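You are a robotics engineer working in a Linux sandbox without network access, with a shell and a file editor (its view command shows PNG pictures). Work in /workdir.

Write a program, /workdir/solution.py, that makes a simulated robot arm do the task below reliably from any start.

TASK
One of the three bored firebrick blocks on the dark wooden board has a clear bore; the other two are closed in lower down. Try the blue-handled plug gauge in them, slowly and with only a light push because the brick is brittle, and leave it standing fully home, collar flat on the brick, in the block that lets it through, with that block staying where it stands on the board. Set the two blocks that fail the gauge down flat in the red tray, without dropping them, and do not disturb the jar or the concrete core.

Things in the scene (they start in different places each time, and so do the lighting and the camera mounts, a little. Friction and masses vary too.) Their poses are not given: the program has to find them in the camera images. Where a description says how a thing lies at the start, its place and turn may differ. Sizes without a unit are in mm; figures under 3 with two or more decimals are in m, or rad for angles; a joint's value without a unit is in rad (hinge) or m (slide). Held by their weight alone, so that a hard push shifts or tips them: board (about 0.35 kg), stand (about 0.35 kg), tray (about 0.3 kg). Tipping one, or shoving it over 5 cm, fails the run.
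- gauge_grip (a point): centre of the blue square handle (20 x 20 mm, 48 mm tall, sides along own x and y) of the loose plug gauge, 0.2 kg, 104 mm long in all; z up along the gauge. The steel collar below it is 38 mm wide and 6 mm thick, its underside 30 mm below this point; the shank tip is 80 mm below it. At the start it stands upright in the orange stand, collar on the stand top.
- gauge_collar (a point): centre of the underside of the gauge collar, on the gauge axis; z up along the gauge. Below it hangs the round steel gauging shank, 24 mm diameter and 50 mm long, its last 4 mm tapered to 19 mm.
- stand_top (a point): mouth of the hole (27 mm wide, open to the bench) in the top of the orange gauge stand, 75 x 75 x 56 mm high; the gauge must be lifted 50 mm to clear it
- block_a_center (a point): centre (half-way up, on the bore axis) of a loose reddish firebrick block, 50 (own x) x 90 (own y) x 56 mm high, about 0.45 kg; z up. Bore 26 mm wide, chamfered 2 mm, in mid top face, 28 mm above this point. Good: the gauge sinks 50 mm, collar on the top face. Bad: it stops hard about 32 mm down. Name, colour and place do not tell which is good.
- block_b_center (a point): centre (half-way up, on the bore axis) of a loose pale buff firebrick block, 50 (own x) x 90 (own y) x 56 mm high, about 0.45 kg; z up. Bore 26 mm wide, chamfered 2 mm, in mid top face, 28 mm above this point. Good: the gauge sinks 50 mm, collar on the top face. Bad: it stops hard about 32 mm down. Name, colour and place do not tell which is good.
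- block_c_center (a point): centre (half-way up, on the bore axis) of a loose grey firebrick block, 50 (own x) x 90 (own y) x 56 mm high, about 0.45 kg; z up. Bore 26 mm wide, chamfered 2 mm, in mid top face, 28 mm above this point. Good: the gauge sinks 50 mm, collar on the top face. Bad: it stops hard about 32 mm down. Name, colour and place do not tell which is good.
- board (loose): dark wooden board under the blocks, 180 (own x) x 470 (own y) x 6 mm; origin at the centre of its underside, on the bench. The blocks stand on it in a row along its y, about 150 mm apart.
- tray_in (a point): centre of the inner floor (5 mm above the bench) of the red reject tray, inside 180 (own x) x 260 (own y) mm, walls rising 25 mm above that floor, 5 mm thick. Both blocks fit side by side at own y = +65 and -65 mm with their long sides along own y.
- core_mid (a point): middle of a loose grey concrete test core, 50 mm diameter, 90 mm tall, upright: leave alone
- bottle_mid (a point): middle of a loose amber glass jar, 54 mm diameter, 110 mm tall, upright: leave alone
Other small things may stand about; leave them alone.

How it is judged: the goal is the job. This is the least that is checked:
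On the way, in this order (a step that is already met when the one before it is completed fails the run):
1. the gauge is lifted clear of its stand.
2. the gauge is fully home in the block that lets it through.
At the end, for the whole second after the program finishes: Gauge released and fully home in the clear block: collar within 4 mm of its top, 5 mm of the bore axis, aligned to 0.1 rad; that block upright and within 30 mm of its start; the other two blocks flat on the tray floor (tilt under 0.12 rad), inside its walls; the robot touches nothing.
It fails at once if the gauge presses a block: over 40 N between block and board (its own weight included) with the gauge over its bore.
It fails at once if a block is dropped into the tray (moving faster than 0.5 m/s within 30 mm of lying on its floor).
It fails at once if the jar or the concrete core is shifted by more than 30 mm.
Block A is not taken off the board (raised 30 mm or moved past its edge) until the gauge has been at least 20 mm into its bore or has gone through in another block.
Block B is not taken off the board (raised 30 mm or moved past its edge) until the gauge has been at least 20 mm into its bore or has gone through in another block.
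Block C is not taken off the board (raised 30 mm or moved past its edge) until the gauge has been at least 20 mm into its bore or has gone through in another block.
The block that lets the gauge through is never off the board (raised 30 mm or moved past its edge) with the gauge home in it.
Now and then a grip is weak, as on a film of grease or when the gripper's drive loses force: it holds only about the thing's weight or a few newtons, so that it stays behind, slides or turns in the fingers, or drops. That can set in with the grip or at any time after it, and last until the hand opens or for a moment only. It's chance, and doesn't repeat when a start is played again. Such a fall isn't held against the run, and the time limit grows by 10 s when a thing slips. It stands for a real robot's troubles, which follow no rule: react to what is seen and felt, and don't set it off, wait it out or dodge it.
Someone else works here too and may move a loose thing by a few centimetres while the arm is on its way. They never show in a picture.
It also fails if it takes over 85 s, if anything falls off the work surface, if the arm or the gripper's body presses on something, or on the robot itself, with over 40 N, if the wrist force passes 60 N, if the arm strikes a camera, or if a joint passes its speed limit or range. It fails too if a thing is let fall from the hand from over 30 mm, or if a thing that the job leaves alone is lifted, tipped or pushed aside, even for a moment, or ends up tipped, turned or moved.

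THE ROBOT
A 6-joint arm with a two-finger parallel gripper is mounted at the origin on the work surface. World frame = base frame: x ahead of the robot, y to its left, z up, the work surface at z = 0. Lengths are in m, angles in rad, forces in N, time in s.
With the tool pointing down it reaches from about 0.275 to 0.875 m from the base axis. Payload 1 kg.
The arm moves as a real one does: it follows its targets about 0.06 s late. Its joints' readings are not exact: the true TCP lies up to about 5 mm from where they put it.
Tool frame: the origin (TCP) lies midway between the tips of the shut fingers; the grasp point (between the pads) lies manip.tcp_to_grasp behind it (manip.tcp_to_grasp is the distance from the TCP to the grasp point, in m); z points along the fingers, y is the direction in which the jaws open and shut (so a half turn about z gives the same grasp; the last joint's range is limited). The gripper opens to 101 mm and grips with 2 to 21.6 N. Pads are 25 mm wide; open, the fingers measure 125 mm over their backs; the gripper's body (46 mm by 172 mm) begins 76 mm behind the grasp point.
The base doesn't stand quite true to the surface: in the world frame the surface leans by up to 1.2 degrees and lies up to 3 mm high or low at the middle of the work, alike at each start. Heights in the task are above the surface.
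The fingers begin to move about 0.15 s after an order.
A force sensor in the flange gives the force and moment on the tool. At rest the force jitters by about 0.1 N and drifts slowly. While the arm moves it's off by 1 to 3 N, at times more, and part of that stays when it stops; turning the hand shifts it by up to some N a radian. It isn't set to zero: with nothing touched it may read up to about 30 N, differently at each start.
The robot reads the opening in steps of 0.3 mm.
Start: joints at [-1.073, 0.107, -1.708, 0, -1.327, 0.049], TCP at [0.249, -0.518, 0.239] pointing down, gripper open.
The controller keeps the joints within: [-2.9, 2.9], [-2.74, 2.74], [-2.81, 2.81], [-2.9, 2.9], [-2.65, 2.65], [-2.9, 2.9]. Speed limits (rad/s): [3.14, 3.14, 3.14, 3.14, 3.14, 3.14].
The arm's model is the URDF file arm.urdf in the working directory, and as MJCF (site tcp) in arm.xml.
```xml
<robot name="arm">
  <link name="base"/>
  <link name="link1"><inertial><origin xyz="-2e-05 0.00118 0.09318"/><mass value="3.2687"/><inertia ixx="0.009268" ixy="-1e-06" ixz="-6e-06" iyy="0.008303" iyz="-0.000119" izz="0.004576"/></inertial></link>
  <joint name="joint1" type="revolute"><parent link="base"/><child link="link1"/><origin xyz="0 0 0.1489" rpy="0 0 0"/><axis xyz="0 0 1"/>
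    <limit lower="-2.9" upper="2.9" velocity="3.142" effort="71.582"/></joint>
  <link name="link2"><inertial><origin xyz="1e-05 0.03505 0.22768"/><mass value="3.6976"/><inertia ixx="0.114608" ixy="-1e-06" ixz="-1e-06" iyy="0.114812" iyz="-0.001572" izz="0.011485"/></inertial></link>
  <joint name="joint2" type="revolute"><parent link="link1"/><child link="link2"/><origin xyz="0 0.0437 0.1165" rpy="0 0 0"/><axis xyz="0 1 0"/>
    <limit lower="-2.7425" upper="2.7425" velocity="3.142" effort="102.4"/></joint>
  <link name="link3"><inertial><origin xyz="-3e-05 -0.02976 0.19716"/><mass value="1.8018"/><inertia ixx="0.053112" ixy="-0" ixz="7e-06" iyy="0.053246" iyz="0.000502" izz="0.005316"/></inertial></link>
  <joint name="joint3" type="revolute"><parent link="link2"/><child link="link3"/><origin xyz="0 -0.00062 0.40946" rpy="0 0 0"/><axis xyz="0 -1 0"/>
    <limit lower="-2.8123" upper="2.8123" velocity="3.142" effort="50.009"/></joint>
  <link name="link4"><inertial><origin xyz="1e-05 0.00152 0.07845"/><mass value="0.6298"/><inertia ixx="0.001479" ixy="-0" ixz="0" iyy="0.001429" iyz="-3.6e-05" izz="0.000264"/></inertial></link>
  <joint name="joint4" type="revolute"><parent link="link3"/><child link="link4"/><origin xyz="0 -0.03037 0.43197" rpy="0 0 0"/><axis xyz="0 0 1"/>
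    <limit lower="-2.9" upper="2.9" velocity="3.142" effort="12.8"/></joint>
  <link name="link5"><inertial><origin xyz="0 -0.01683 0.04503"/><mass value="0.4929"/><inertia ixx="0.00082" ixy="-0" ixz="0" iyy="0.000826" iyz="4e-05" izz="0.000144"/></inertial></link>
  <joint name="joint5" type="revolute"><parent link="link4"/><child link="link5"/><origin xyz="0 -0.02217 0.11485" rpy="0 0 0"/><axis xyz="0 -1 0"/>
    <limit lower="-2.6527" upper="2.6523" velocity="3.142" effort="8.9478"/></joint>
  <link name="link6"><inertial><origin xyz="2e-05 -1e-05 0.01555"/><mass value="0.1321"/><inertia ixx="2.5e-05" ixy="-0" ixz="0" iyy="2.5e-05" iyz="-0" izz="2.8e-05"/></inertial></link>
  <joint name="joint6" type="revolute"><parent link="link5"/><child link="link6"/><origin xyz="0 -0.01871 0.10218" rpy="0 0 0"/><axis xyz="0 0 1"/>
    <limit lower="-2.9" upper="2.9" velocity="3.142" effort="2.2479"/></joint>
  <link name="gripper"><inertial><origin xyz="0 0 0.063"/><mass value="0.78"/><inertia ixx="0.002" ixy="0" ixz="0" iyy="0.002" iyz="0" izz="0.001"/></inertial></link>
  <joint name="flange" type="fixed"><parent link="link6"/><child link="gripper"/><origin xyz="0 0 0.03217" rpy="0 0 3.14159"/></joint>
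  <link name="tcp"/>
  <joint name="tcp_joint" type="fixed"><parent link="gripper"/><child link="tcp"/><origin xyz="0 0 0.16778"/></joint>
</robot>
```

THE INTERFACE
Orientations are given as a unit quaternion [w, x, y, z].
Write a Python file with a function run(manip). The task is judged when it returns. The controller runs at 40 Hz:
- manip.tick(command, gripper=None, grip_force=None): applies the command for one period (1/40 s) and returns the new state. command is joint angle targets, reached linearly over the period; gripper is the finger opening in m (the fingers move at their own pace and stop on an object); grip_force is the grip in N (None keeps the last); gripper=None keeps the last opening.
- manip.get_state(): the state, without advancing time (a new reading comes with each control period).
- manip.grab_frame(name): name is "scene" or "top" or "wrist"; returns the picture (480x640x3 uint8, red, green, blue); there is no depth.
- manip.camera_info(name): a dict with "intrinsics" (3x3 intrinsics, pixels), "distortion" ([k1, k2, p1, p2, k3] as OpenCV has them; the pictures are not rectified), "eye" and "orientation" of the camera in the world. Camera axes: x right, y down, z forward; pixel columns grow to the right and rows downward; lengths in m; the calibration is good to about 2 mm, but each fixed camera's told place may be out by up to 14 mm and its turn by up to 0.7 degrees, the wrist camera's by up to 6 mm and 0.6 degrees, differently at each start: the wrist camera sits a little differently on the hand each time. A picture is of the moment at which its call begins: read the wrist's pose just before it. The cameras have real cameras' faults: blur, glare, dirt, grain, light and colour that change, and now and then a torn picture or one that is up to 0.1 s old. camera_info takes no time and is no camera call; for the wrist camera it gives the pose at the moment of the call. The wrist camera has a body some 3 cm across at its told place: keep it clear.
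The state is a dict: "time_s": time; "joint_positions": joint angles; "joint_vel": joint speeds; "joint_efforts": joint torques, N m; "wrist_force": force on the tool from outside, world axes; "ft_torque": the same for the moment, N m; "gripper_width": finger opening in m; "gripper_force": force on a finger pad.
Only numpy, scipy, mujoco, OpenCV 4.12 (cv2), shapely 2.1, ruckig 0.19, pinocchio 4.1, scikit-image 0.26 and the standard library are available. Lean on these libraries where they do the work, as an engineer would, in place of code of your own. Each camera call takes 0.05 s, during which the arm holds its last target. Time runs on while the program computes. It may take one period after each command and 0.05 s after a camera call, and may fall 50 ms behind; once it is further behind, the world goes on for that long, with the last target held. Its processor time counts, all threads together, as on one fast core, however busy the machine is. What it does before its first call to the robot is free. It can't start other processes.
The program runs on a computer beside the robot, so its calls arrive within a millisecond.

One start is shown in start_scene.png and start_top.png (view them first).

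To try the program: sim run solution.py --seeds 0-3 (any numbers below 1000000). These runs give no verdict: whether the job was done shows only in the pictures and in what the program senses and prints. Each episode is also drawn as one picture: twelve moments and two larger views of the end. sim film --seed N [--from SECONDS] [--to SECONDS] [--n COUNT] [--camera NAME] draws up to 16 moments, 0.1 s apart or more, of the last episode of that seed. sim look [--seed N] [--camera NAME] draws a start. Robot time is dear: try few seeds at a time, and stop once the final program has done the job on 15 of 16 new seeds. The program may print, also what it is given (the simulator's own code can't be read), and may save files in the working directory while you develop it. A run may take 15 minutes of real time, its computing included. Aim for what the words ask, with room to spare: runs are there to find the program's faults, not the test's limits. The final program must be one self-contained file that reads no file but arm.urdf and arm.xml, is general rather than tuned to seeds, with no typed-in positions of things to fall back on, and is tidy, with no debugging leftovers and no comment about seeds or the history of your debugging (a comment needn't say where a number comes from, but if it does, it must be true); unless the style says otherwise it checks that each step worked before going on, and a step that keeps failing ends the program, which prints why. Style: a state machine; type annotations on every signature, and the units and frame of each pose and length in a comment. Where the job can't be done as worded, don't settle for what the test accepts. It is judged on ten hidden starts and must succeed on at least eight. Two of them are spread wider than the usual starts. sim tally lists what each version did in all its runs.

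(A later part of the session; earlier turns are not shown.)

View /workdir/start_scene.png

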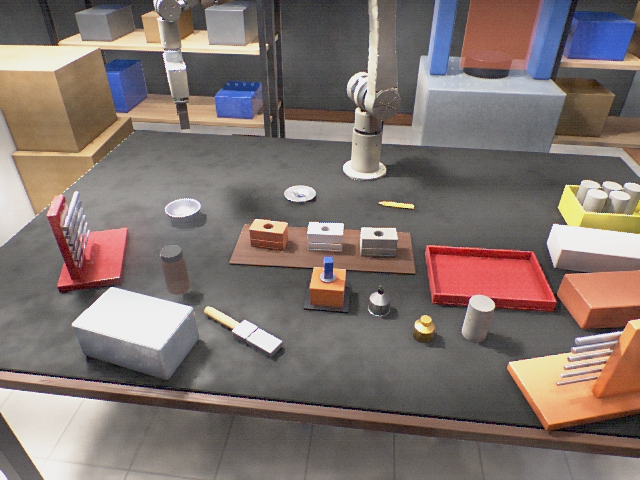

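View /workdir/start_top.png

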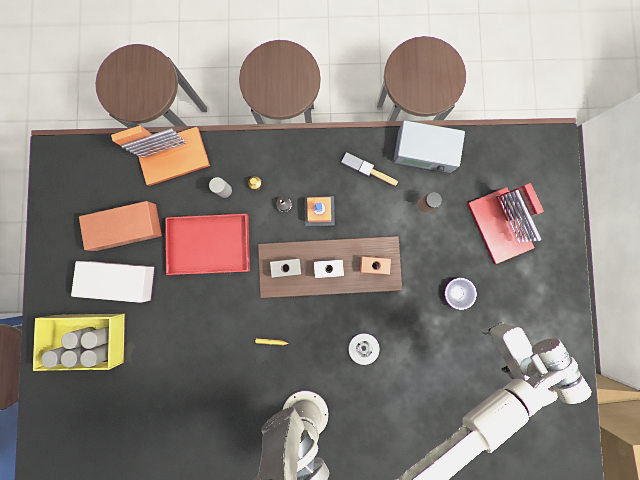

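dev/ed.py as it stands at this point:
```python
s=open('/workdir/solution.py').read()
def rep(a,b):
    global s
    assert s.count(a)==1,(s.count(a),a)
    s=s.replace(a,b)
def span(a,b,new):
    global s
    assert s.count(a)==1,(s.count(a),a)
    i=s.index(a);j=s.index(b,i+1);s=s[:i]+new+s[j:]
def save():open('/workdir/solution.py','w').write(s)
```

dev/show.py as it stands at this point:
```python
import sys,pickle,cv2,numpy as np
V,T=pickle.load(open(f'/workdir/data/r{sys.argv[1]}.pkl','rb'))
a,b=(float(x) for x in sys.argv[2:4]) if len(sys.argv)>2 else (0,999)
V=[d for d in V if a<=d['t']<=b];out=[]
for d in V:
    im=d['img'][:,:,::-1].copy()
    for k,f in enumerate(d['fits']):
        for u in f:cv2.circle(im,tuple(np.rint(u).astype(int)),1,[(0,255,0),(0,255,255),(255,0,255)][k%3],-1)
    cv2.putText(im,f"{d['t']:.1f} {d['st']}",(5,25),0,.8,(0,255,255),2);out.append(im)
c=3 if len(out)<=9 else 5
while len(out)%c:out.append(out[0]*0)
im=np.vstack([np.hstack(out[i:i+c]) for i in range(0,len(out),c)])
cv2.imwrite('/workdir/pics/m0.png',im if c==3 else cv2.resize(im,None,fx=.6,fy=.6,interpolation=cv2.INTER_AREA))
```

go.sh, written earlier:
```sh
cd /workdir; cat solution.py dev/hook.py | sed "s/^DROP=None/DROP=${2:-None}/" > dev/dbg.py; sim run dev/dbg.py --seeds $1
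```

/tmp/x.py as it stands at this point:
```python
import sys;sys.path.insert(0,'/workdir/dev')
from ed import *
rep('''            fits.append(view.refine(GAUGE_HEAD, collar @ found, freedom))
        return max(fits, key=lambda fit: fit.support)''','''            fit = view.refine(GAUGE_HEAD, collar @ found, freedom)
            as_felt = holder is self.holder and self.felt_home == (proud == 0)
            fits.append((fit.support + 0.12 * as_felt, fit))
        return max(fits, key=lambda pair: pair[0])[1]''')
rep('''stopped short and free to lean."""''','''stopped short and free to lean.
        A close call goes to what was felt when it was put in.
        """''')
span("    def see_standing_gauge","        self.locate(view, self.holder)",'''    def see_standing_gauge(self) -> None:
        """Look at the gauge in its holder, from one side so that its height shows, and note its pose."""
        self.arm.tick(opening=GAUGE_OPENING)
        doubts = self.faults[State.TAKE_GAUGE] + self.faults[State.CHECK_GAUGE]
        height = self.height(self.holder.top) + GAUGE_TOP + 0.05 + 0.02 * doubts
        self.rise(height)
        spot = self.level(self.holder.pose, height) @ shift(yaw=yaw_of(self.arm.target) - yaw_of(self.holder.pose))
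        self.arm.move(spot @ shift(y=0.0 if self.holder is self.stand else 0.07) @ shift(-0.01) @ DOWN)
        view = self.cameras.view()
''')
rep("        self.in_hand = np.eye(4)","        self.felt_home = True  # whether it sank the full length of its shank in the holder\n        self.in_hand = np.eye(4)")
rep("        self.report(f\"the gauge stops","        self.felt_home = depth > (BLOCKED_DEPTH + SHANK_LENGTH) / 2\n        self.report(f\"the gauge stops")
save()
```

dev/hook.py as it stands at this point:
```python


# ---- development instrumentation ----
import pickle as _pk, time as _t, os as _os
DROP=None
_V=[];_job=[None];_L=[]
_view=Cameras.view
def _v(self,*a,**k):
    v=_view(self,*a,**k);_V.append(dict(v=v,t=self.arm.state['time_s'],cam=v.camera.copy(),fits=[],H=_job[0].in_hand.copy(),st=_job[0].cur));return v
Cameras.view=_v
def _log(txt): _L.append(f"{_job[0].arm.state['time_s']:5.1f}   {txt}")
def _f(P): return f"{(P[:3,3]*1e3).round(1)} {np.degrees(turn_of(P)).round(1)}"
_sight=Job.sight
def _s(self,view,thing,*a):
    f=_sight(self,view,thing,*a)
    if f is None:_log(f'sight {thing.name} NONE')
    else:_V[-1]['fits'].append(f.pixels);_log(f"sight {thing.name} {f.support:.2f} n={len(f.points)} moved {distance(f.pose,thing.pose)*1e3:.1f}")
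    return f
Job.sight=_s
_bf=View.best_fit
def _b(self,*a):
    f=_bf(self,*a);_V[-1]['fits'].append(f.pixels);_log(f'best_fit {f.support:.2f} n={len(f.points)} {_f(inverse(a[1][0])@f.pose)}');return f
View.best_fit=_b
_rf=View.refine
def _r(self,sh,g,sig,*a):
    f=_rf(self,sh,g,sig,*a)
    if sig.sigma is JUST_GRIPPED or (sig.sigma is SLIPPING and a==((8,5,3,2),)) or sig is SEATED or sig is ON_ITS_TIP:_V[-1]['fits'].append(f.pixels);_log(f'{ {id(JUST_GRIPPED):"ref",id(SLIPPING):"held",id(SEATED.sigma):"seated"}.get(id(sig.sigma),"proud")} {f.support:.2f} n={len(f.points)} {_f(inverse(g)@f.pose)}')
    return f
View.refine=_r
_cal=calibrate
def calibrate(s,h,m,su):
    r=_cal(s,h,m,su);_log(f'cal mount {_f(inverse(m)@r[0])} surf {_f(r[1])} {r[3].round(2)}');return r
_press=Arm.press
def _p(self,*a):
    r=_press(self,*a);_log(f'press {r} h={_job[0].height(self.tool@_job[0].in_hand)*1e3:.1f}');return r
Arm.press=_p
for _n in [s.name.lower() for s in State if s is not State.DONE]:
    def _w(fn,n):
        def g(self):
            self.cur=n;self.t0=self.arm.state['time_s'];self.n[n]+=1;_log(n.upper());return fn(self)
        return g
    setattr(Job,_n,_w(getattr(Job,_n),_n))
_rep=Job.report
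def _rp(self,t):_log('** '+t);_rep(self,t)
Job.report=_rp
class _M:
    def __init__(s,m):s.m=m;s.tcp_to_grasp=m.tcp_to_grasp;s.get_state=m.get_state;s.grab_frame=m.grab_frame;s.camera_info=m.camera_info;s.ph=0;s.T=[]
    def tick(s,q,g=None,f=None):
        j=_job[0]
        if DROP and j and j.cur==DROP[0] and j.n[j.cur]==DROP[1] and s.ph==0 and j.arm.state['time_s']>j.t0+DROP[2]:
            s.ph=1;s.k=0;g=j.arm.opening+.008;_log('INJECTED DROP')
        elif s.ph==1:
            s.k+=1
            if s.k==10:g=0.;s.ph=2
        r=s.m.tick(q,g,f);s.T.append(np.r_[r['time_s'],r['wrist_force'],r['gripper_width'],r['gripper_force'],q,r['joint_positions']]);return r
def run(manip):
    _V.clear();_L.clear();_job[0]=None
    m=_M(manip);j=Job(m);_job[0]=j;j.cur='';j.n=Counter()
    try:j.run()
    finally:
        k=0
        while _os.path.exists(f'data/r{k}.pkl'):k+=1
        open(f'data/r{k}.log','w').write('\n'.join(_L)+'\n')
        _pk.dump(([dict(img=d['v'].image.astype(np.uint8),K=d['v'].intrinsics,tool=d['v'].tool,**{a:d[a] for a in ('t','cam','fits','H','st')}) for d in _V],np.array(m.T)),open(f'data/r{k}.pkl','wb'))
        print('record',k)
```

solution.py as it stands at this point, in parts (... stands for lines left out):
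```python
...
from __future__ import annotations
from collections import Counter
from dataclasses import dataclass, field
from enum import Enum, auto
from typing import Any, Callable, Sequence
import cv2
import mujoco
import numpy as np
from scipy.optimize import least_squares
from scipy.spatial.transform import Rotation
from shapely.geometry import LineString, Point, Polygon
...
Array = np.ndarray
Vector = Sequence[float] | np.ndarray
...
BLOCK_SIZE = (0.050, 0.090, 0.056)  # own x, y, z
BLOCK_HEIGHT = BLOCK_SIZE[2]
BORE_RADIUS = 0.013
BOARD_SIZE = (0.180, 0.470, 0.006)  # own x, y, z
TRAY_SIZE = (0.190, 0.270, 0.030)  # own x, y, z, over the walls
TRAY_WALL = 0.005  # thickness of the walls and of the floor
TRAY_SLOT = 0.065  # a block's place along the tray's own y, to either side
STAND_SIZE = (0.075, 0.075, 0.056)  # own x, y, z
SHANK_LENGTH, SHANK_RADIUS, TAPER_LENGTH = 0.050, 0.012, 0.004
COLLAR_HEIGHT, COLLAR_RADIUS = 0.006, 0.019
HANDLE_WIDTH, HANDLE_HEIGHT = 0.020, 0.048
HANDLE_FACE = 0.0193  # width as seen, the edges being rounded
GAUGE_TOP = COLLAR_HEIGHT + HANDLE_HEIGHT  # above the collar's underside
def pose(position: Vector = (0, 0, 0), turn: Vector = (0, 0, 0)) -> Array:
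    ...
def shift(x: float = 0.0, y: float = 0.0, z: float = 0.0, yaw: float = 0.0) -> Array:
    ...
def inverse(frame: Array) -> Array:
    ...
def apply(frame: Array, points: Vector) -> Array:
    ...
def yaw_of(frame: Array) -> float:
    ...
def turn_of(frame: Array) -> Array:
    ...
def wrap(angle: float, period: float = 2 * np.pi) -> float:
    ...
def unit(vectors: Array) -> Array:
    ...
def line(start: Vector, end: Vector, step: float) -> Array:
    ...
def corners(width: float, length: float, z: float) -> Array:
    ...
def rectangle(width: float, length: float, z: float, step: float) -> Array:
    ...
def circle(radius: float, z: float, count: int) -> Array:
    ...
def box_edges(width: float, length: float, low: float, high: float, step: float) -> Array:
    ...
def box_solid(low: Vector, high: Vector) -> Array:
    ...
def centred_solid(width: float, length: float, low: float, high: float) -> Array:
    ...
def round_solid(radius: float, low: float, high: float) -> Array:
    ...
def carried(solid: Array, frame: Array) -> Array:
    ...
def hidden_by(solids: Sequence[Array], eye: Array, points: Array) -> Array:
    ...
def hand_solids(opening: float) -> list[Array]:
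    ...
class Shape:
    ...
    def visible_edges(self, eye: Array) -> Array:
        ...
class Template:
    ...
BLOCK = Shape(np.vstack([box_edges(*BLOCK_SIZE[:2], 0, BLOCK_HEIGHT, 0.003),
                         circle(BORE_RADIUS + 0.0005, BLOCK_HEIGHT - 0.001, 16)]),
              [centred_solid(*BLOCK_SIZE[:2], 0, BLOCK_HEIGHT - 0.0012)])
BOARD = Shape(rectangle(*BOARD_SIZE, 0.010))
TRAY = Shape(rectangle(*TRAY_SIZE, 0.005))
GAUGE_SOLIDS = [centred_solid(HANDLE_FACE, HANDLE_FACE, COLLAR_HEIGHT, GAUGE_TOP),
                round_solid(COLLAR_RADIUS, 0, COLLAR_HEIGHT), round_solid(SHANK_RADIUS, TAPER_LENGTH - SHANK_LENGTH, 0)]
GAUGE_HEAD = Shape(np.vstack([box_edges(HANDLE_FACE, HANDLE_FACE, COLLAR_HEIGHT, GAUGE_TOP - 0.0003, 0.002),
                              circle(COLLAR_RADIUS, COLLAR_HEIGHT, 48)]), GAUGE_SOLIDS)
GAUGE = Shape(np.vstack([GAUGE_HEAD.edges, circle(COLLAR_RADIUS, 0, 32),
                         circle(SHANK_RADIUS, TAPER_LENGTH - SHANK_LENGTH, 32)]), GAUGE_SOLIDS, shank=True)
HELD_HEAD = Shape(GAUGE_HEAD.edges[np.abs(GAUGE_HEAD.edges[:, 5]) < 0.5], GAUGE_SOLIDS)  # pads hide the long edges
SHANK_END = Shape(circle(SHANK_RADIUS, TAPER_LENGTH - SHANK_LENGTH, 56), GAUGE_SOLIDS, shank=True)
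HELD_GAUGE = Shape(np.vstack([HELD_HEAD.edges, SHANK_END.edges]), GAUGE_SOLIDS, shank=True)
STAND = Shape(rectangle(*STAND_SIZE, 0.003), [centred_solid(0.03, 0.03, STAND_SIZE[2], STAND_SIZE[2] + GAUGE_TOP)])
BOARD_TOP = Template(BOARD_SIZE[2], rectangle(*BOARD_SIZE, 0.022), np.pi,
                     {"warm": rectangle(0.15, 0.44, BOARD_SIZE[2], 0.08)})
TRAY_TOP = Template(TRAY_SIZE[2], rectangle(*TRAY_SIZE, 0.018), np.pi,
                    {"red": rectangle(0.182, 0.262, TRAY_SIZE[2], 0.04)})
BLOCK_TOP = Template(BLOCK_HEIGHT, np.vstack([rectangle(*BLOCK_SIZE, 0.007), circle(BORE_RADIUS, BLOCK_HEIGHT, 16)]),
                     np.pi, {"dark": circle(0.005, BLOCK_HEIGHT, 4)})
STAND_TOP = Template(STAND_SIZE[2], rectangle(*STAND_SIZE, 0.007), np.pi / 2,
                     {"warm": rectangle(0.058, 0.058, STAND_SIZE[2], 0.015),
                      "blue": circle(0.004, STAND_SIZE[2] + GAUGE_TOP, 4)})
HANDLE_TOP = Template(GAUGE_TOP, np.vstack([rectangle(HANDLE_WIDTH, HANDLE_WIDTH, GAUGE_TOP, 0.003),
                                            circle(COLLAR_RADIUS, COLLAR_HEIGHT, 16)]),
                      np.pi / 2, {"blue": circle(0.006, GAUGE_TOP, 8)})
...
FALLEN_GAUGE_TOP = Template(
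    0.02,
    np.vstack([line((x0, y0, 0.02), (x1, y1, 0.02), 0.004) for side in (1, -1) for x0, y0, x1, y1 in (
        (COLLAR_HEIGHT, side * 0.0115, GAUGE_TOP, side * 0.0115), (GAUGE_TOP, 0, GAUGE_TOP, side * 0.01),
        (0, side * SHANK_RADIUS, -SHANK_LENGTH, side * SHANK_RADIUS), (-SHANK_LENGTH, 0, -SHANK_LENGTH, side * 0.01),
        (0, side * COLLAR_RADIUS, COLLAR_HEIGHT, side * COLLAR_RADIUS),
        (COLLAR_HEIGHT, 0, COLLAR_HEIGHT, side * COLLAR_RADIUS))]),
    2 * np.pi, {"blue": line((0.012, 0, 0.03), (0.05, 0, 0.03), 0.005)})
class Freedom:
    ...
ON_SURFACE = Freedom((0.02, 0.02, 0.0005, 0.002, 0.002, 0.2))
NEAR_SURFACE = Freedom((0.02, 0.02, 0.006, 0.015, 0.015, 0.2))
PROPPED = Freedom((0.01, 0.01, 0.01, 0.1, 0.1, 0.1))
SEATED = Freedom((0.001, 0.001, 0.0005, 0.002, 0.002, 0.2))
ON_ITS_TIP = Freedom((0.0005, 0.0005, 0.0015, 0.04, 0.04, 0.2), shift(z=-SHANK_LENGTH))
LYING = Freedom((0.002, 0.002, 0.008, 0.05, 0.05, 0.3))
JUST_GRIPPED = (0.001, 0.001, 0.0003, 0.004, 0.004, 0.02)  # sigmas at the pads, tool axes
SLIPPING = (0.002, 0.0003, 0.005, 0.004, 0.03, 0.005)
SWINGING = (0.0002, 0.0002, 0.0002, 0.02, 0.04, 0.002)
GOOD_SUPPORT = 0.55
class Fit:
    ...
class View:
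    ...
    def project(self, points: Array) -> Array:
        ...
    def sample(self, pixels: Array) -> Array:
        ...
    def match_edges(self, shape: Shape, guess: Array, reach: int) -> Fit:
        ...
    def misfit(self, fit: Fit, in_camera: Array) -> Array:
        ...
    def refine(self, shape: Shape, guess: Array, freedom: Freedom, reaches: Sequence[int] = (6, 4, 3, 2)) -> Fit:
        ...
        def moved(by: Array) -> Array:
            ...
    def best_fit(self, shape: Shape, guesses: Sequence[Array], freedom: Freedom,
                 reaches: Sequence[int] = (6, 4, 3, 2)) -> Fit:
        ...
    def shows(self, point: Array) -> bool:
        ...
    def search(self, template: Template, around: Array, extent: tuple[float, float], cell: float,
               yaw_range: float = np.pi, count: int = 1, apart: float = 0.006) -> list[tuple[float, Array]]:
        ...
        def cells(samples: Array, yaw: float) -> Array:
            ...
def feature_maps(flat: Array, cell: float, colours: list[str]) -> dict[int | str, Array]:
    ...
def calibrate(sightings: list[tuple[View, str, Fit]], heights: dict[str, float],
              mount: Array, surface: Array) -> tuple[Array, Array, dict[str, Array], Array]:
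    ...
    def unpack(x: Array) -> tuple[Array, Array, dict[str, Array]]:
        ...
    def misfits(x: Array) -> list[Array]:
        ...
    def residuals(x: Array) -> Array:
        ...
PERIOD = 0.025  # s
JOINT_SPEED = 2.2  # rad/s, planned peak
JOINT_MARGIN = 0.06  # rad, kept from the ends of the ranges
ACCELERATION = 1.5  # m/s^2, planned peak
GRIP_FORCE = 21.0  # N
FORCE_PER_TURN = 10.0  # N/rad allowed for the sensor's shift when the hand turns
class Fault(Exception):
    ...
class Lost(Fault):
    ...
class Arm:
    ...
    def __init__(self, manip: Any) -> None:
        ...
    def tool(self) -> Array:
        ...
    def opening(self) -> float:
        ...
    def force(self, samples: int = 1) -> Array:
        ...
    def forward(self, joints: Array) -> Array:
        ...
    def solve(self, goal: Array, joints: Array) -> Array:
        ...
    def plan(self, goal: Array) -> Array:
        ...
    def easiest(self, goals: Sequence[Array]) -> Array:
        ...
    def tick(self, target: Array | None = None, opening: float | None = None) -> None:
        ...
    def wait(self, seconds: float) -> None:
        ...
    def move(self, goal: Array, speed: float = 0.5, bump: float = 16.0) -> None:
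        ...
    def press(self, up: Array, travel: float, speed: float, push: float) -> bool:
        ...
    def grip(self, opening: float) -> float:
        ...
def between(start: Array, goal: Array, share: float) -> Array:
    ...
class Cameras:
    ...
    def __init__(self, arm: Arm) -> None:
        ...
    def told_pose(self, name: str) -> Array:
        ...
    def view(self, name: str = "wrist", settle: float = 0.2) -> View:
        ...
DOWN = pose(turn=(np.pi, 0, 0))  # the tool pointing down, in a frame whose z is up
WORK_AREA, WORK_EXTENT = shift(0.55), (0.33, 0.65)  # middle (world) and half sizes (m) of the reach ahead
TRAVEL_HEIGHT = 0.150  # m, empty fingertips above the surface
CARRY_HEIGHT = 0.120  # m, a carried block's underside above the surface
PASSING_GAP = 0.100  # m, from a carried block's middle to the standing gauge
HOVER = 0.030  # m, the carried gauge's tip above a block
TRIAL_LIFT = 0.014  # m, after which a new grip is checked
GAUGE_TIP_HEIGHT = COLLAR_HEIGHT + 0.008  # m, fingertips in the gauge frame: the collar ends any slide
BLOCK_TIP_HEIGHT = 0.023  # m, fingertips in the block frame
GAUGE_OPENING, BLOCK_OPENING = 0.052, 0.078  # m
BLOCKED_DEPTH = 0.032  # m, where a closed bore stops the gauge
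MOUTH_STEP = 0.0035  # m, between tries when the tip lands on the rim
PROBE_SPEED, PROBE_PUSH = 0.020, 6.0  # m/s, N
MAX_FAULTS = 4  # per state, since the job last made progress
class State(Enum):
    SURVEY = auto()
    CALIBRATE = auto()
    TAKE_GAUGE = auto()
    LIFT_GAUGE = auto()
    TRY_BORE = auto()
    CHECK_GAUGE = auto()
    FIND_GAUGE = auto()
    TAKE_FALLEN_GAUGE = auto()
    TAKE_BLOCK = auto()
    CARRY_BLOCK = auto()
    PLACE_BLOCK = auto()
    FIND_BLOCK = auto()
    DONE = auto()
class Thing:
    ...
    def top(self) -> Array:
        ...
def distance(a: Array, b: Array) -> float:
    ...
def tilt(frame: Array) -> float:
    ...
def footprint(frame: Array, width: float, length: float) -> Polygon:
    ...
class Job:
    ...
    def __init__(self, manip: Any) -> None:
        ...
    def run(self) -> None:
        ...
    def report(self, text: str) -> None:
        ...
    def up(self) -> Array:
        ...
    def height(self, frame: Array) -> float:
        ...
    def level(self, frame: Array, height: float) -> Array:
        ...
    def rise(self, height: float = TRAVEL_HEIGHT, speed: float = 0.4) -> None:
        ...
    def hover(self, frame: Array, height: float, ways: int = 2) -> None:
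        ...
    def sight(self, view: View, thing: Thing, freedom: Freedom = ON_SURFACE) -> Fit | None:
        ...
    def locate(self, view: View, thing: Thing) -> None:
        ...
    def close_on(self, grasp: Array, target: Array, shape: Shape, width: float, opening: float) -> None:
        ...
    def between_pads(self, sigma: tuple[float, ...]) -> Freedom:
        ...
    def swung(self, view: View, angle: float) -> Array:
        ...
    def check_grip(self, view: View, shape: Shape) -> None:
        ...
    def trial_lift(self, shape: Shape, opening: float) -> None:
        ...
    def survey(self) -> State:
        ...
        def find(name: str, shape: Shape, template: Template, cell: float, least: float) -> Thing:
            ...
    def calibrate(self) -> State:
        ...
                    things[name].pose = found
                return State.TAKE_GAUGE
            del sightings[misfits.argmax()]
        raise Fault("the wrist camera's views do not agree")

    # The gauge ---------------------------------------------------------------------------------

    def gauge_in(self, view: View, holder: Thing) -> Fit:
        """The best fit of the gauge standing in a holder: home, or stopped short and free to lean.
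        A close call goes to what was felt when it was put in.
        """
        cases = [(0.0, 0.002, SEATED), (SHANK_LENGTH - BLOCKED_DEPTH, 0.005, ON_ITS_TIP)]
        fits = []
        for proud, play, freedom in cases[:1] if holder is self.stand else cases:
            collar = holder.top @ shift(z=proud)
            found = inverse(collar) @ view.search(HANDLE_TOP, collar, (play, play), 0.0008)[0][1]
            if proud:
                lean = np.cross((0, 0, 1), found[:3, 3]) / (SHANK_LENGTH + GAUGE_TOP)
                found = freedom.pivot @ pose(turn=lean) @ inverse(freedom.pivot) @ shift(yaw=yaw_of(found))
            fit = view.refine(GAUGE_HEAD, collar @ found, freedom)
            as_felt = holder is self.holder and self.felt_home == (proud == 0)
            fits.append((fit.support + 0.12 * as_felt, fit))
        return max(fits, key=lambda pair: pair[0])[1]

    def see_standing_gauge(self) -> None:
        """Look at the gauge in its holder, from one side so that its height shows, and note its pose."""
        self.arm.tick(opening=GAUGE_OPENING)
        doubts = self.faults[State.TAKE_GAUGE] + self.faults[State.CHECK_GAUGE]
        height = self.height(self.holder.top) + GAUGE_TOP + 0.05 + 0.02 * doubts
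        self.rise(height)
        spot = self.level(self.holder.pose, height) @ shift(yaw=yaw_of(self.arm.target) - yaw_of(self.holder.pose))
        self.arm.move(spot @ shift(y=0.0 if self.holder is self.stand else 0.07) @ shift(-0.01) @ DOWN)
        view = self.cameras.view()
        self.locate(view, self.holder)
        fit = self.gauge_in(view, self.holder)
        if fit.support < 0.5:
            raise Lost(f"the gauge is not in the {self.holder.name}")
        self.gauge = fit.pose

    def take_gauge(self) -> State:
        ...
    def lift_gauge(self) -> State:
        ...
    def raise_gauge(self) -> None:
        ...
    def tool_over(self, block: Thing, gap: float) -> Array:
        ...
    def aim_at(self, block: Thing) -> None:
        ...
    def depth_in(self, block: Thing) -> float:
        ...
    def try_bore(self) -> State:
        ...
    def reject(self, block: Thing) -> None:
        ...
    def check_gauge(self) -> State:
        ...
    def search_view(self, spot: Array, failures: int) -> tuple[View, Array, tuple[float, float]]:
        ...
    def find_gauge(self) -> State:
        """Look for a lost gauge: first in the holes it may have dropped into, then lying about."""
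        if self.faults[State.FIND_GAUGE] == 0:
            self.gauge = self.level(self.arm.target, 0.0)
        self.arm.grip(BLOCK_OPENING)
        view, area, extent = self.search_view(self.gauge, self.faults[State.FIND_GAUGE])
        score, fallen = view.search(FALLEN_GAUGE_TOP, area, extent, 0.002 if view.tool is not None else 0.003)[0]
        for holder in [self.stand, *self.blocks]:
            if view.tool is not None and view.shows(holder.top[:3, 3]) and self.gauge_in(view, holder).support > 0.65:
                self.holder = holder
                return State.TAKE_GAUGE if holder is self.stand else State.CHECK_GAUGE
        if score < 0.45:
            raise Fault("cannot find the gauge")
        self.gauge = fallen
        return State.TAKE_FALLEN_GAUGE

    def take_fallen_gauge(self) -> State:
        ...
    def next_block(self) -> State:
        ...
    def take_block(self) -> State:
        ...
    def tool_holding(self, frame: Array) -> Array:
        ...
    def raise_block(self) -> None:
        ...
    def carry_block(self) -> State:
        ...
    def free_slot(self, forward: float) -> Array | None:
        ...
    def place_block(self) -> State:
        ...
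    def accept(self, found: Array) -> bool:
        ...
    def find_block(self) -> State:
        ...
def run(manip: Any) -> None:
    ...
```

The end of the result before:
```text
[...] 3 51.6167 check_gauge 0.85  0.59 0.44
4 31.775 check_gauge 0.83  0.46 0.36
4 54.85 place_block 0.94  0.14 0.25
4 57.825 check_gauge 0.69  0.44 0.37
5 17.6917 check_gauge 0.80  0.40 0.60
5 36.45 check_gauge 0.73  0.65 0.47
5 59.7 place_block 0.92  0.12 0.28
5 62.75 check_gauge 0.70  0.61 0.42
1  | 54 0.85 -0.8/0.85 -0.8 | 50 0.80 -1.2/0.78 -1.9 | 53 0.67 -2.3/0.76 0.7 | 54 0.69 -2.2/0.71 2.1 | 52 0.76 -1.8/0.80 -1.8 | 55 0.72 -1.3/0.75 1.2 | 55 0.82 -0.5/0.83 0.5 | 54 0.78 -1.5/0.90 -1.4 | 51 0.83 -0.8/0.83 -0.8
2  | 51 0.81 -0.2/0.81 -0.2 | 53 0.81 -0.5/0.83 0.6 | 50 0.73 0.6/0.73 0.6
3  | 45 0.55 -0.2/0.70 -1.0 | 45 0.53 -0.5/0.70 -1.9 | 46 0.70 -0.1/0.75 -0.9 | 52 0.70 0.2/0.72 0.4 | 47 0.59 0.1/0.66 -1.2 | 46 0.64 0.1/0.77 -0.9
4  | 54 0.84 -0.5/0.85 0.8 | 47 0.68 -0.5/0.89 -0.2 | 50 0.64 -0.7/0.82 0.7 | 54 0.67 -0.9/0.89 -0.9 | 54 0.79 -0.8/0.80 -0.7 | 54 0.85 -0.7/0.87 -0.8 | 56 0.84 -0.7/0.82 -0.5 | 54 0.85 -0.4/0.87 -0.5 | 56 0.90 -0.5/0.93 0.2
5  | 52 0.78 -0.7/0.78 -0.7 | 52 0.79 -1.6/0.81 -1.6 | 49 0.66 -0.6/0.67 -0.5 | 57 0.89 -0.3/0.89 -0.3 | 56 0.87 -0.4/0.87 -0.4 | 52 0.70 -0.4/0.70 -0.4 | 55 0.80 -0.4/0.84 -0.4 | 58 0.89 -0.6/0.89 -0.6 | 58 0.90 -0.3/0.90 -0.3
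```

```bash
cd /workdir; cat > /tmp/x.py <<'E'
import sys;sys.path.insert(0,'/workdir/dev')
from ed import *
span("    def gauge_in(","    def see_standing_gauge",'''    def gauge_in(self, view: View, holder: Thing) -> Array | None:
        """Pose of the gauge if it stands in a holder: home, or stopped short and free to lean.
        A close call goes to what was felt when it was put in.
        """
        cases = [(0.0, 0.002, SEATED), (SHANK_LENGTH - BLOCKED_DEPTH, 0.005, ON_ITS_TIP)]
        best, best_merit = None, 1.0
        for proud, play, freedom in cases[:1] if holder is self.stand else cases:
            collar = holder.top @ shift(z=proud)
            score, found = view.search(HANDLE_TOP, collar, (play, play), 0.0008)[0]
            found = inverse(collar) @ found
            if proud:
                lean = np.cross((0, 0, 1), found[:3, 3]) / (SHANK_LENGTH + GAUGE_TOP)
                found = freedom.pivot @ pose(turn=lean) @ inverse(freedom.pivot) @ shift(yaw=yaw_of(found))
            fit = view.refine(GAUGE_HEAD, collar @ found, freedom)
            merit = score + fit.support + 0.15 * (holder is self.holder and self.felt_home == (proud == 0))
            if merit > best_merit:
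                best, best_merit = fit.pose, merit
        return best

''')
rep('''        fit = self.gauge_in(view, self.holder)
        if fit.support < 0.5:
            raise Lost(f"the gauge is not in the {self.holder.name}")
        self.gauge = fit.pose''','''        found = self.gauge_in(view, self.holder)
        if found is None:
            raise Lost(f"the gauge is not in the {self.holder.name}")
        self.gauge = found''')
rep("self.gauge_in(view, holder).support > 0.65","self.gauge_in(view, holder) is not None")
save()
h=open('/workdir/dev/hook.py').read()
h=h.replace("_cal=calibrate","""_se=View.search
def _s2(self,t,*a,**k):
    r=_se(self,t,*a,**k)
    if t is HANDLE_TOP or t is FALLEN_GAUGE_TOP or _job[0].cur=='find_block':_log(f'search {[round(x[0],2) for x in r]} {_f(r[0][1])}')
    return r
View.search=_s2
_cal=calibrate""")
open('/workdir/dev/hook.py','w').write(h)
E
python3 /tmp/x.py; sh dev/go.sh 8-9 "('try_bore',1,1.7)"; for k in 6 7; do echo; sed -n '/INJECTED/,/TAKE_BLOCK/p' data/r$k.log | head -60; done; python3 dev/show.py 6 11 26; cp pics/m0.png pics/m1.png;  python3 dev/show.py 7 11 26
```

View /workdir/pics/m1.png

View /workdir/pics/m0.png

```text
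seed 8: ran (39.66 s, 1.38 s of it while the program computed)
  peaks (forces smoothed over 0.04 s; joint_speed as a share of its limit): {'wrist_N': 3.59, 'joint_speed': 0.69}
  printed:
     11.6 s  TRY_BORE: the thing slipped out of the fingers
     18.4 s  TAKE_FALLEN_GAUGE: the fingers closed to 27 mm instead of 20
     25.0 s  TAKE_FALLEN_GAUGE: the fingers closed to 27 mm instead of 20
     31.7 s  TAKE_FALLEN_GAUGE: the fingers closed to 27 mm instead of 20
     38.4 s  TAKE_FALLEN_GAUGE: the fingers closed to 27 mm instead of 20
     38.4 s  giving up: TAKE_FALLEN_GAUGE keeps failing (the fingers closed to 27 mm instead of 20)
    record 6
seed 9: ran (40.12 s, 1.22 s of it while the program computed)
  peaks (forces smoothed over 0.04 s; joint_speed as a share of its limit): {'wrist_N': 3.55, 'joint_speed': 0.69}
  printed:
     11.7 s  TRY_BORE: the thing slipped out of the fingers
     18.2 s  TAKE_FALLEN_GAUGE: the fingers closed to 25 mm instead of 20
     25.1 s  TAKE_FALLEN_GAUGE: the fingers closed to 25 mm instead of 20
     32.0 s  TAKE_FALLEN_GAUGE: the fingers closed to 25 mm instead of 20
     38.8 s  TAKE_FALLEN_GAUGE: the fingers closed to 25 mm instead of 20
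     38.8 s  giving up: TAKE_FALLEN_GAUGE keeps failing (the fingers closed to 25 mm instead of 20)
    record 7
seed 8 drawn, picture: /workdir/pics/film_11_8.png
seed 9 drawn, picture: /workdir/pics/film_11_9.png
2 run

 11.0   INJECTED DROP
 11.6   ** TRY_BORE: the thing slipped out of the fingers
 11.6   FIND_GAUGE
 13.3   search [0.6] [ 5.464e+02 -5.900e+00  5.000e-01] [  0.8  -0.7 173.4]
 13.3   search [0.11] [653.  -67.1  55. ] [  0.3   0.6 -28.9]
 13.3   seated 0.08 n=16 [-0.4  1.   0. ] [-0.  -0.   2.7]
 13.3   search [0.16] [452.3  59.3  63.9] [ 0.5  0.5 -4.3]
 13.3   seated 0.18 n=39 [1.1 0.7 0.1] [-0.   0.   4.5]
 13.3   search [0.17] [454.8  66.3  81.9] [0.5 0.5 4.7]
 13.3   proud 0.18 n=30 [2.6 0.1 0.1] [-0.1  2.8  0.5]
 13.3   search [0.13] [454.5 -84.2  62.7] [  0.3   0.6 -27. ]
 13.3   seated 0.13 n=28 [ 0.9 -0.7 -0. ] [0.  0.  9.4]
 13.3   search [0.15] [456.  -87.7  80.6] [  0.3   0.6 -27. ]
 13.3   proud 0.10 n=13 [ 1.6 -0.7  0. ] [ 0.8  1.6 -0.6]
 13.3   TAKE_FALLEN_GAUGE
 15.1   search [0.62] [540.3  -6.7   6.6] [  0.8  -0.7 179.1]
 15.1   best_fit 0.85 n=169 [ 0.4 -0.  -0.6] [-1.5 -3.6 45.1]
 18.4   ** TAKE_FALLEN_GAUGE: the fingers closed to 27 mm instead of 20
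 18.4   FIND_GAUGE
 20.5   search [0.65] [540.6  -6.6   0.6] [  0.8  -0.7 179.1]
 20.5   search [0.09] [657.6 -72.1  55. ] [  0.3   0.7 -37.9]
 20.5   seated 0.14 n=30 [0.9 0.1 0.1] [-0.   0.  -4.2]
 20.5   search [0.21] [449.   63.2  64. ] [  0.4   0.6 -22.3]
 20.5   seated 0.41 n=29 [-0.6 -0.   0. ] [-0.  -0.  -3.9]
 20.5   search [0.2] [454.8  60.7  81.9] [  0.4   0.6 -22.3]
 20.5   proud 0.39 n=27 [ 0.9  0.4 -0.3] [-0.5  1.  -1.6]
 20.5   search [0.12] [451.3 -84.   62.7] [0.5 0.5 4.5]
 20.5   seated 0.09 n=22 [-0.1 -0.6  0. ] [ 0.   0.  -1.5]
 20.5   search [0.13] [448.1 -87.1  80.7] [ 0.5  0.5 -0. ]
 20.5   proud 0.09 n=14 [ 0.2  0.2 -0. ] [-0.2  0.3  0.7]
 20.5   search [0.14] [ 499.  -232.2   61. ] [  0.4   0.6 -10.6]
 20.5   seated 0.16 n=20 [ 0.5 -0.2  0. ] [ 0.  0. -6.]
 20.5   search [0.14] [ 498.5 -225.9   79.1] [ 0.5  0.5 -1.6]
 20.5   proud 0.22 n=23 [ 0.8  2.1 -0.5] [-2.3  0.9 -1.1]
 20.5   TAKE_FALLEN_GAUGE
 21.7   search [0.63] [540.7  -6.7   6.6] [  0.8  -0.7 179.1]
 21.7   best_fit 0.81 n=178 [ 0.1  0.4 -0.6] [-1.7 -3.  45.2]
 25.0   ** TAKE_FALLEN_GAUGE: the fingers closed to 27 mm instead of 20
 25.0   FIND_GAUGE
 27.2   search [0.64] [ 5.41e+02 -9.00e+00  5.00e-01] [  0.8  -0.7 179.5]
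 27.2   search [0.09] [657.6 -72.1  55. ] [  0.3   0.7 -37.9]
 27.2   seated 0.17 n=24 [1.  0.1 0.1] [-0.   0.  -7.8]
 27.2   search [0.2] [448.2  63.2  64. ] [  0.4   0.6 -22.3]
 27.2   seated 0.47 n=30 [-0.2 -0.1  0. ] [-0.  -0.  -1.8]
 27.2   search [0.2] [454.   59.9  81.9] [  0.4   0.6 -22.3]
 27.2   proud 0.42 n=23 [ 1.1  0.6 -0.2] [-0.7  1.2 -0.8]
 27.2   search [0.12] [451.3 -84.   62.7] [0.5 0.5 4.5]
 27.2   seated 0.08 n=20 [ 0.  -0.7  0. ] [ 0.   0.  -2.6]
 27.2   search [0.12] [448.2 -84.7  80.7] [0.5 0.5 4.5]
 27.2   proud 0.10 n=17 [ 0.3  1.4 -0.2] [-1.5  0.3 -2.4]
 27.2   search [0.15] [ 494.2 -231.3   61.1] [  0.3   0.6 -33.1]
 27.2   seated 0.19 n=28 [-1. -0. -0.] [-0.  -0.  10.5]
 27.2   search [0.19] [ 498.5 -225.9   79.1] [0.5 0.5 2.9]
 27.2   proud 0.23 n=25 [ 1.2  2.  -0.3] [-2.3  1.2 -5.1]
 27.2   TAKE_FALLEN_GAUGE
 28.4   search [0.65] [541.   -7.6   6.5] [  0.8  -0.7 179.5]
 28.4   best_fit 0.79 n=181 [-0.3 -0.1 -0.4] [-1.5 -2.6 44.5]
 31.7   ** TAKE_FALLEN_GAUGE: the fingers closed to 27 mm instead of 20
 31.7   FIND_GAUGE
 33.9   search [0.64] [ 5.392e+02 -9.400e+00  5.000e-01] [  0.8  -0.8 180. ]

 11.1   INJECTED DROP
 11.7   ** TRY_BORE: the thing slipped out of the fingers
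 11.7   FIND_GAUGE
 13.4   search [0.53] [566.7  89.9   1.8] [  0.6  -0.6 148.1]
 13.4   search [0.17] [679.9 -16.4  56.3] [  0.5   0.4 -14.3]
 13.4   seated 0.19 n=30 [0.5 1.1 0.1] [-0.   0.  -0.9]
 13.4   search [0.13] [482.1  30.8  63.7] [ 0.6  0.2 28.8]
 13.4   seated 0.14 n=29 [-0.  -0.7 -0. ] [ 0.  -0.  -7.6]
 13.4   search [0.2] [476.   33.5  81.8] [ 0.6  0.2 10.8]
 13.4   proud 0.21 n=34 [-0.7  0.9  0.1] [-1.  -0.7  0.2]
 13.4   TAKE_FALLEN_GAUGE
 14.7   search [0.64] [566.   88.6   7.8] [  0.6  -0.6 151. ]
 14.7   best_fit 0.73 n=140 [ 0.7  0.8 -1.4] [ 0.3 -1.  22.6]
 18.2   ** TAKE_FALLEN_GAUGE: the fingers closed to 25 mm instead of 20
 18.2   FIND_GAUGE
 20.5   search [0.65] [564.9  88.3   1.8] [  0.6  -0.6 150.5]
 20.5   search [0.15] [479.9  33.7  63.8] [ 0.6  0.2 15.3]
 20.5   seated 0.09 n=29 [ 0.4 -0.4 -0.1] [  0.    0.  -18.3]
 20.5   search [0.17] [475.7  26.2  81.7] [ 0.6  0.2 15.3]
 20.5   proud 0.24 n=32 [-0.1  0.   0.1] [-0.  -0.  -3.5]
 20.5   TAKE_FALLEN_GAUGE
 21.6   search [0.63] [567.   88.8   7.8] [  0.6  -0.6 150.5]
 21.6   best_fit 0.72 n=139 [ 0.2  0.9 -0.7] [-0.1 -0.7 22.7]
 25.1   ** TAKE_FALLEN_GAUGE: the fingers closed to 25 mm instead of 20
 25.1   FIND_GAUGE
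 27.4   search [0.65] [565.3  88.7   1.8] [  0.6  -0.6 150.5]
 27.4   search [0.15] [482.   31.6  63.7] [0.5 0.3 1.8]
 27.4   seated 0.15 n=22 [ 0.4  0.  -0. ] [-0.  -0.   0.5]
 27.4   search [0.17] [475.7  26.2  81.7] [ 0.6  0.2 15.3]
 27.4   proud 0.22 n=32 [-0.   0.1  0.1] [-0.1  0.  -3.2]
 27.4   TAKE_FALLEN_GAUGE
 28.5   search [0.63] [567.4  89.3   7.8] [  0.6  -0.6 150.5]
 28.5   best_fit 0.74 n=142 [ 0.4  1.  -0.5] [-0.  -0.8 23.2]
 32.0   ** TAKE_FALLEN_GAUGE: the fingers closed to 25 mm instead of 20
 32.0   FIND_GAUGE
 34.2   search [0.65] [565.6  89.2   1.8] [  0.6  -0.6 150.4]
 34.2   search [0.14] [481.8  32.4  63.8] [0.5 0.3 1.8]
 34.2   seated 0.15 n=30 [ 0.4  0.2 -0.1] [-0.   0.  -1.2]
 34.2   search [0.17] [475.7  26.2  81.7] [ 0.6  0.2 15.3]
 34.2   proud 0.22 n=32 [-0.   0.1  0.1] [-0.1  0.  -2.9]
 34.2   TAKE_FALLEN_GAUGE
 35.4   search [0.64] [566.9  88.4   7.8] [  0.6  -0.6 150.4]
 35.4   best_fit 0.71 n=148 [ 0.9 -0.3 -0.4] [-0.1 -1.7 23.7]
 38.8   ** TAKE_FALLEN_GAUGE: the fingers closed to 25 mm instead of 20
 38.8   ** giving up: TAKE_FALLEN_GAUGE keeps failing (the fingers closed to 25 mm instead of 20)
```

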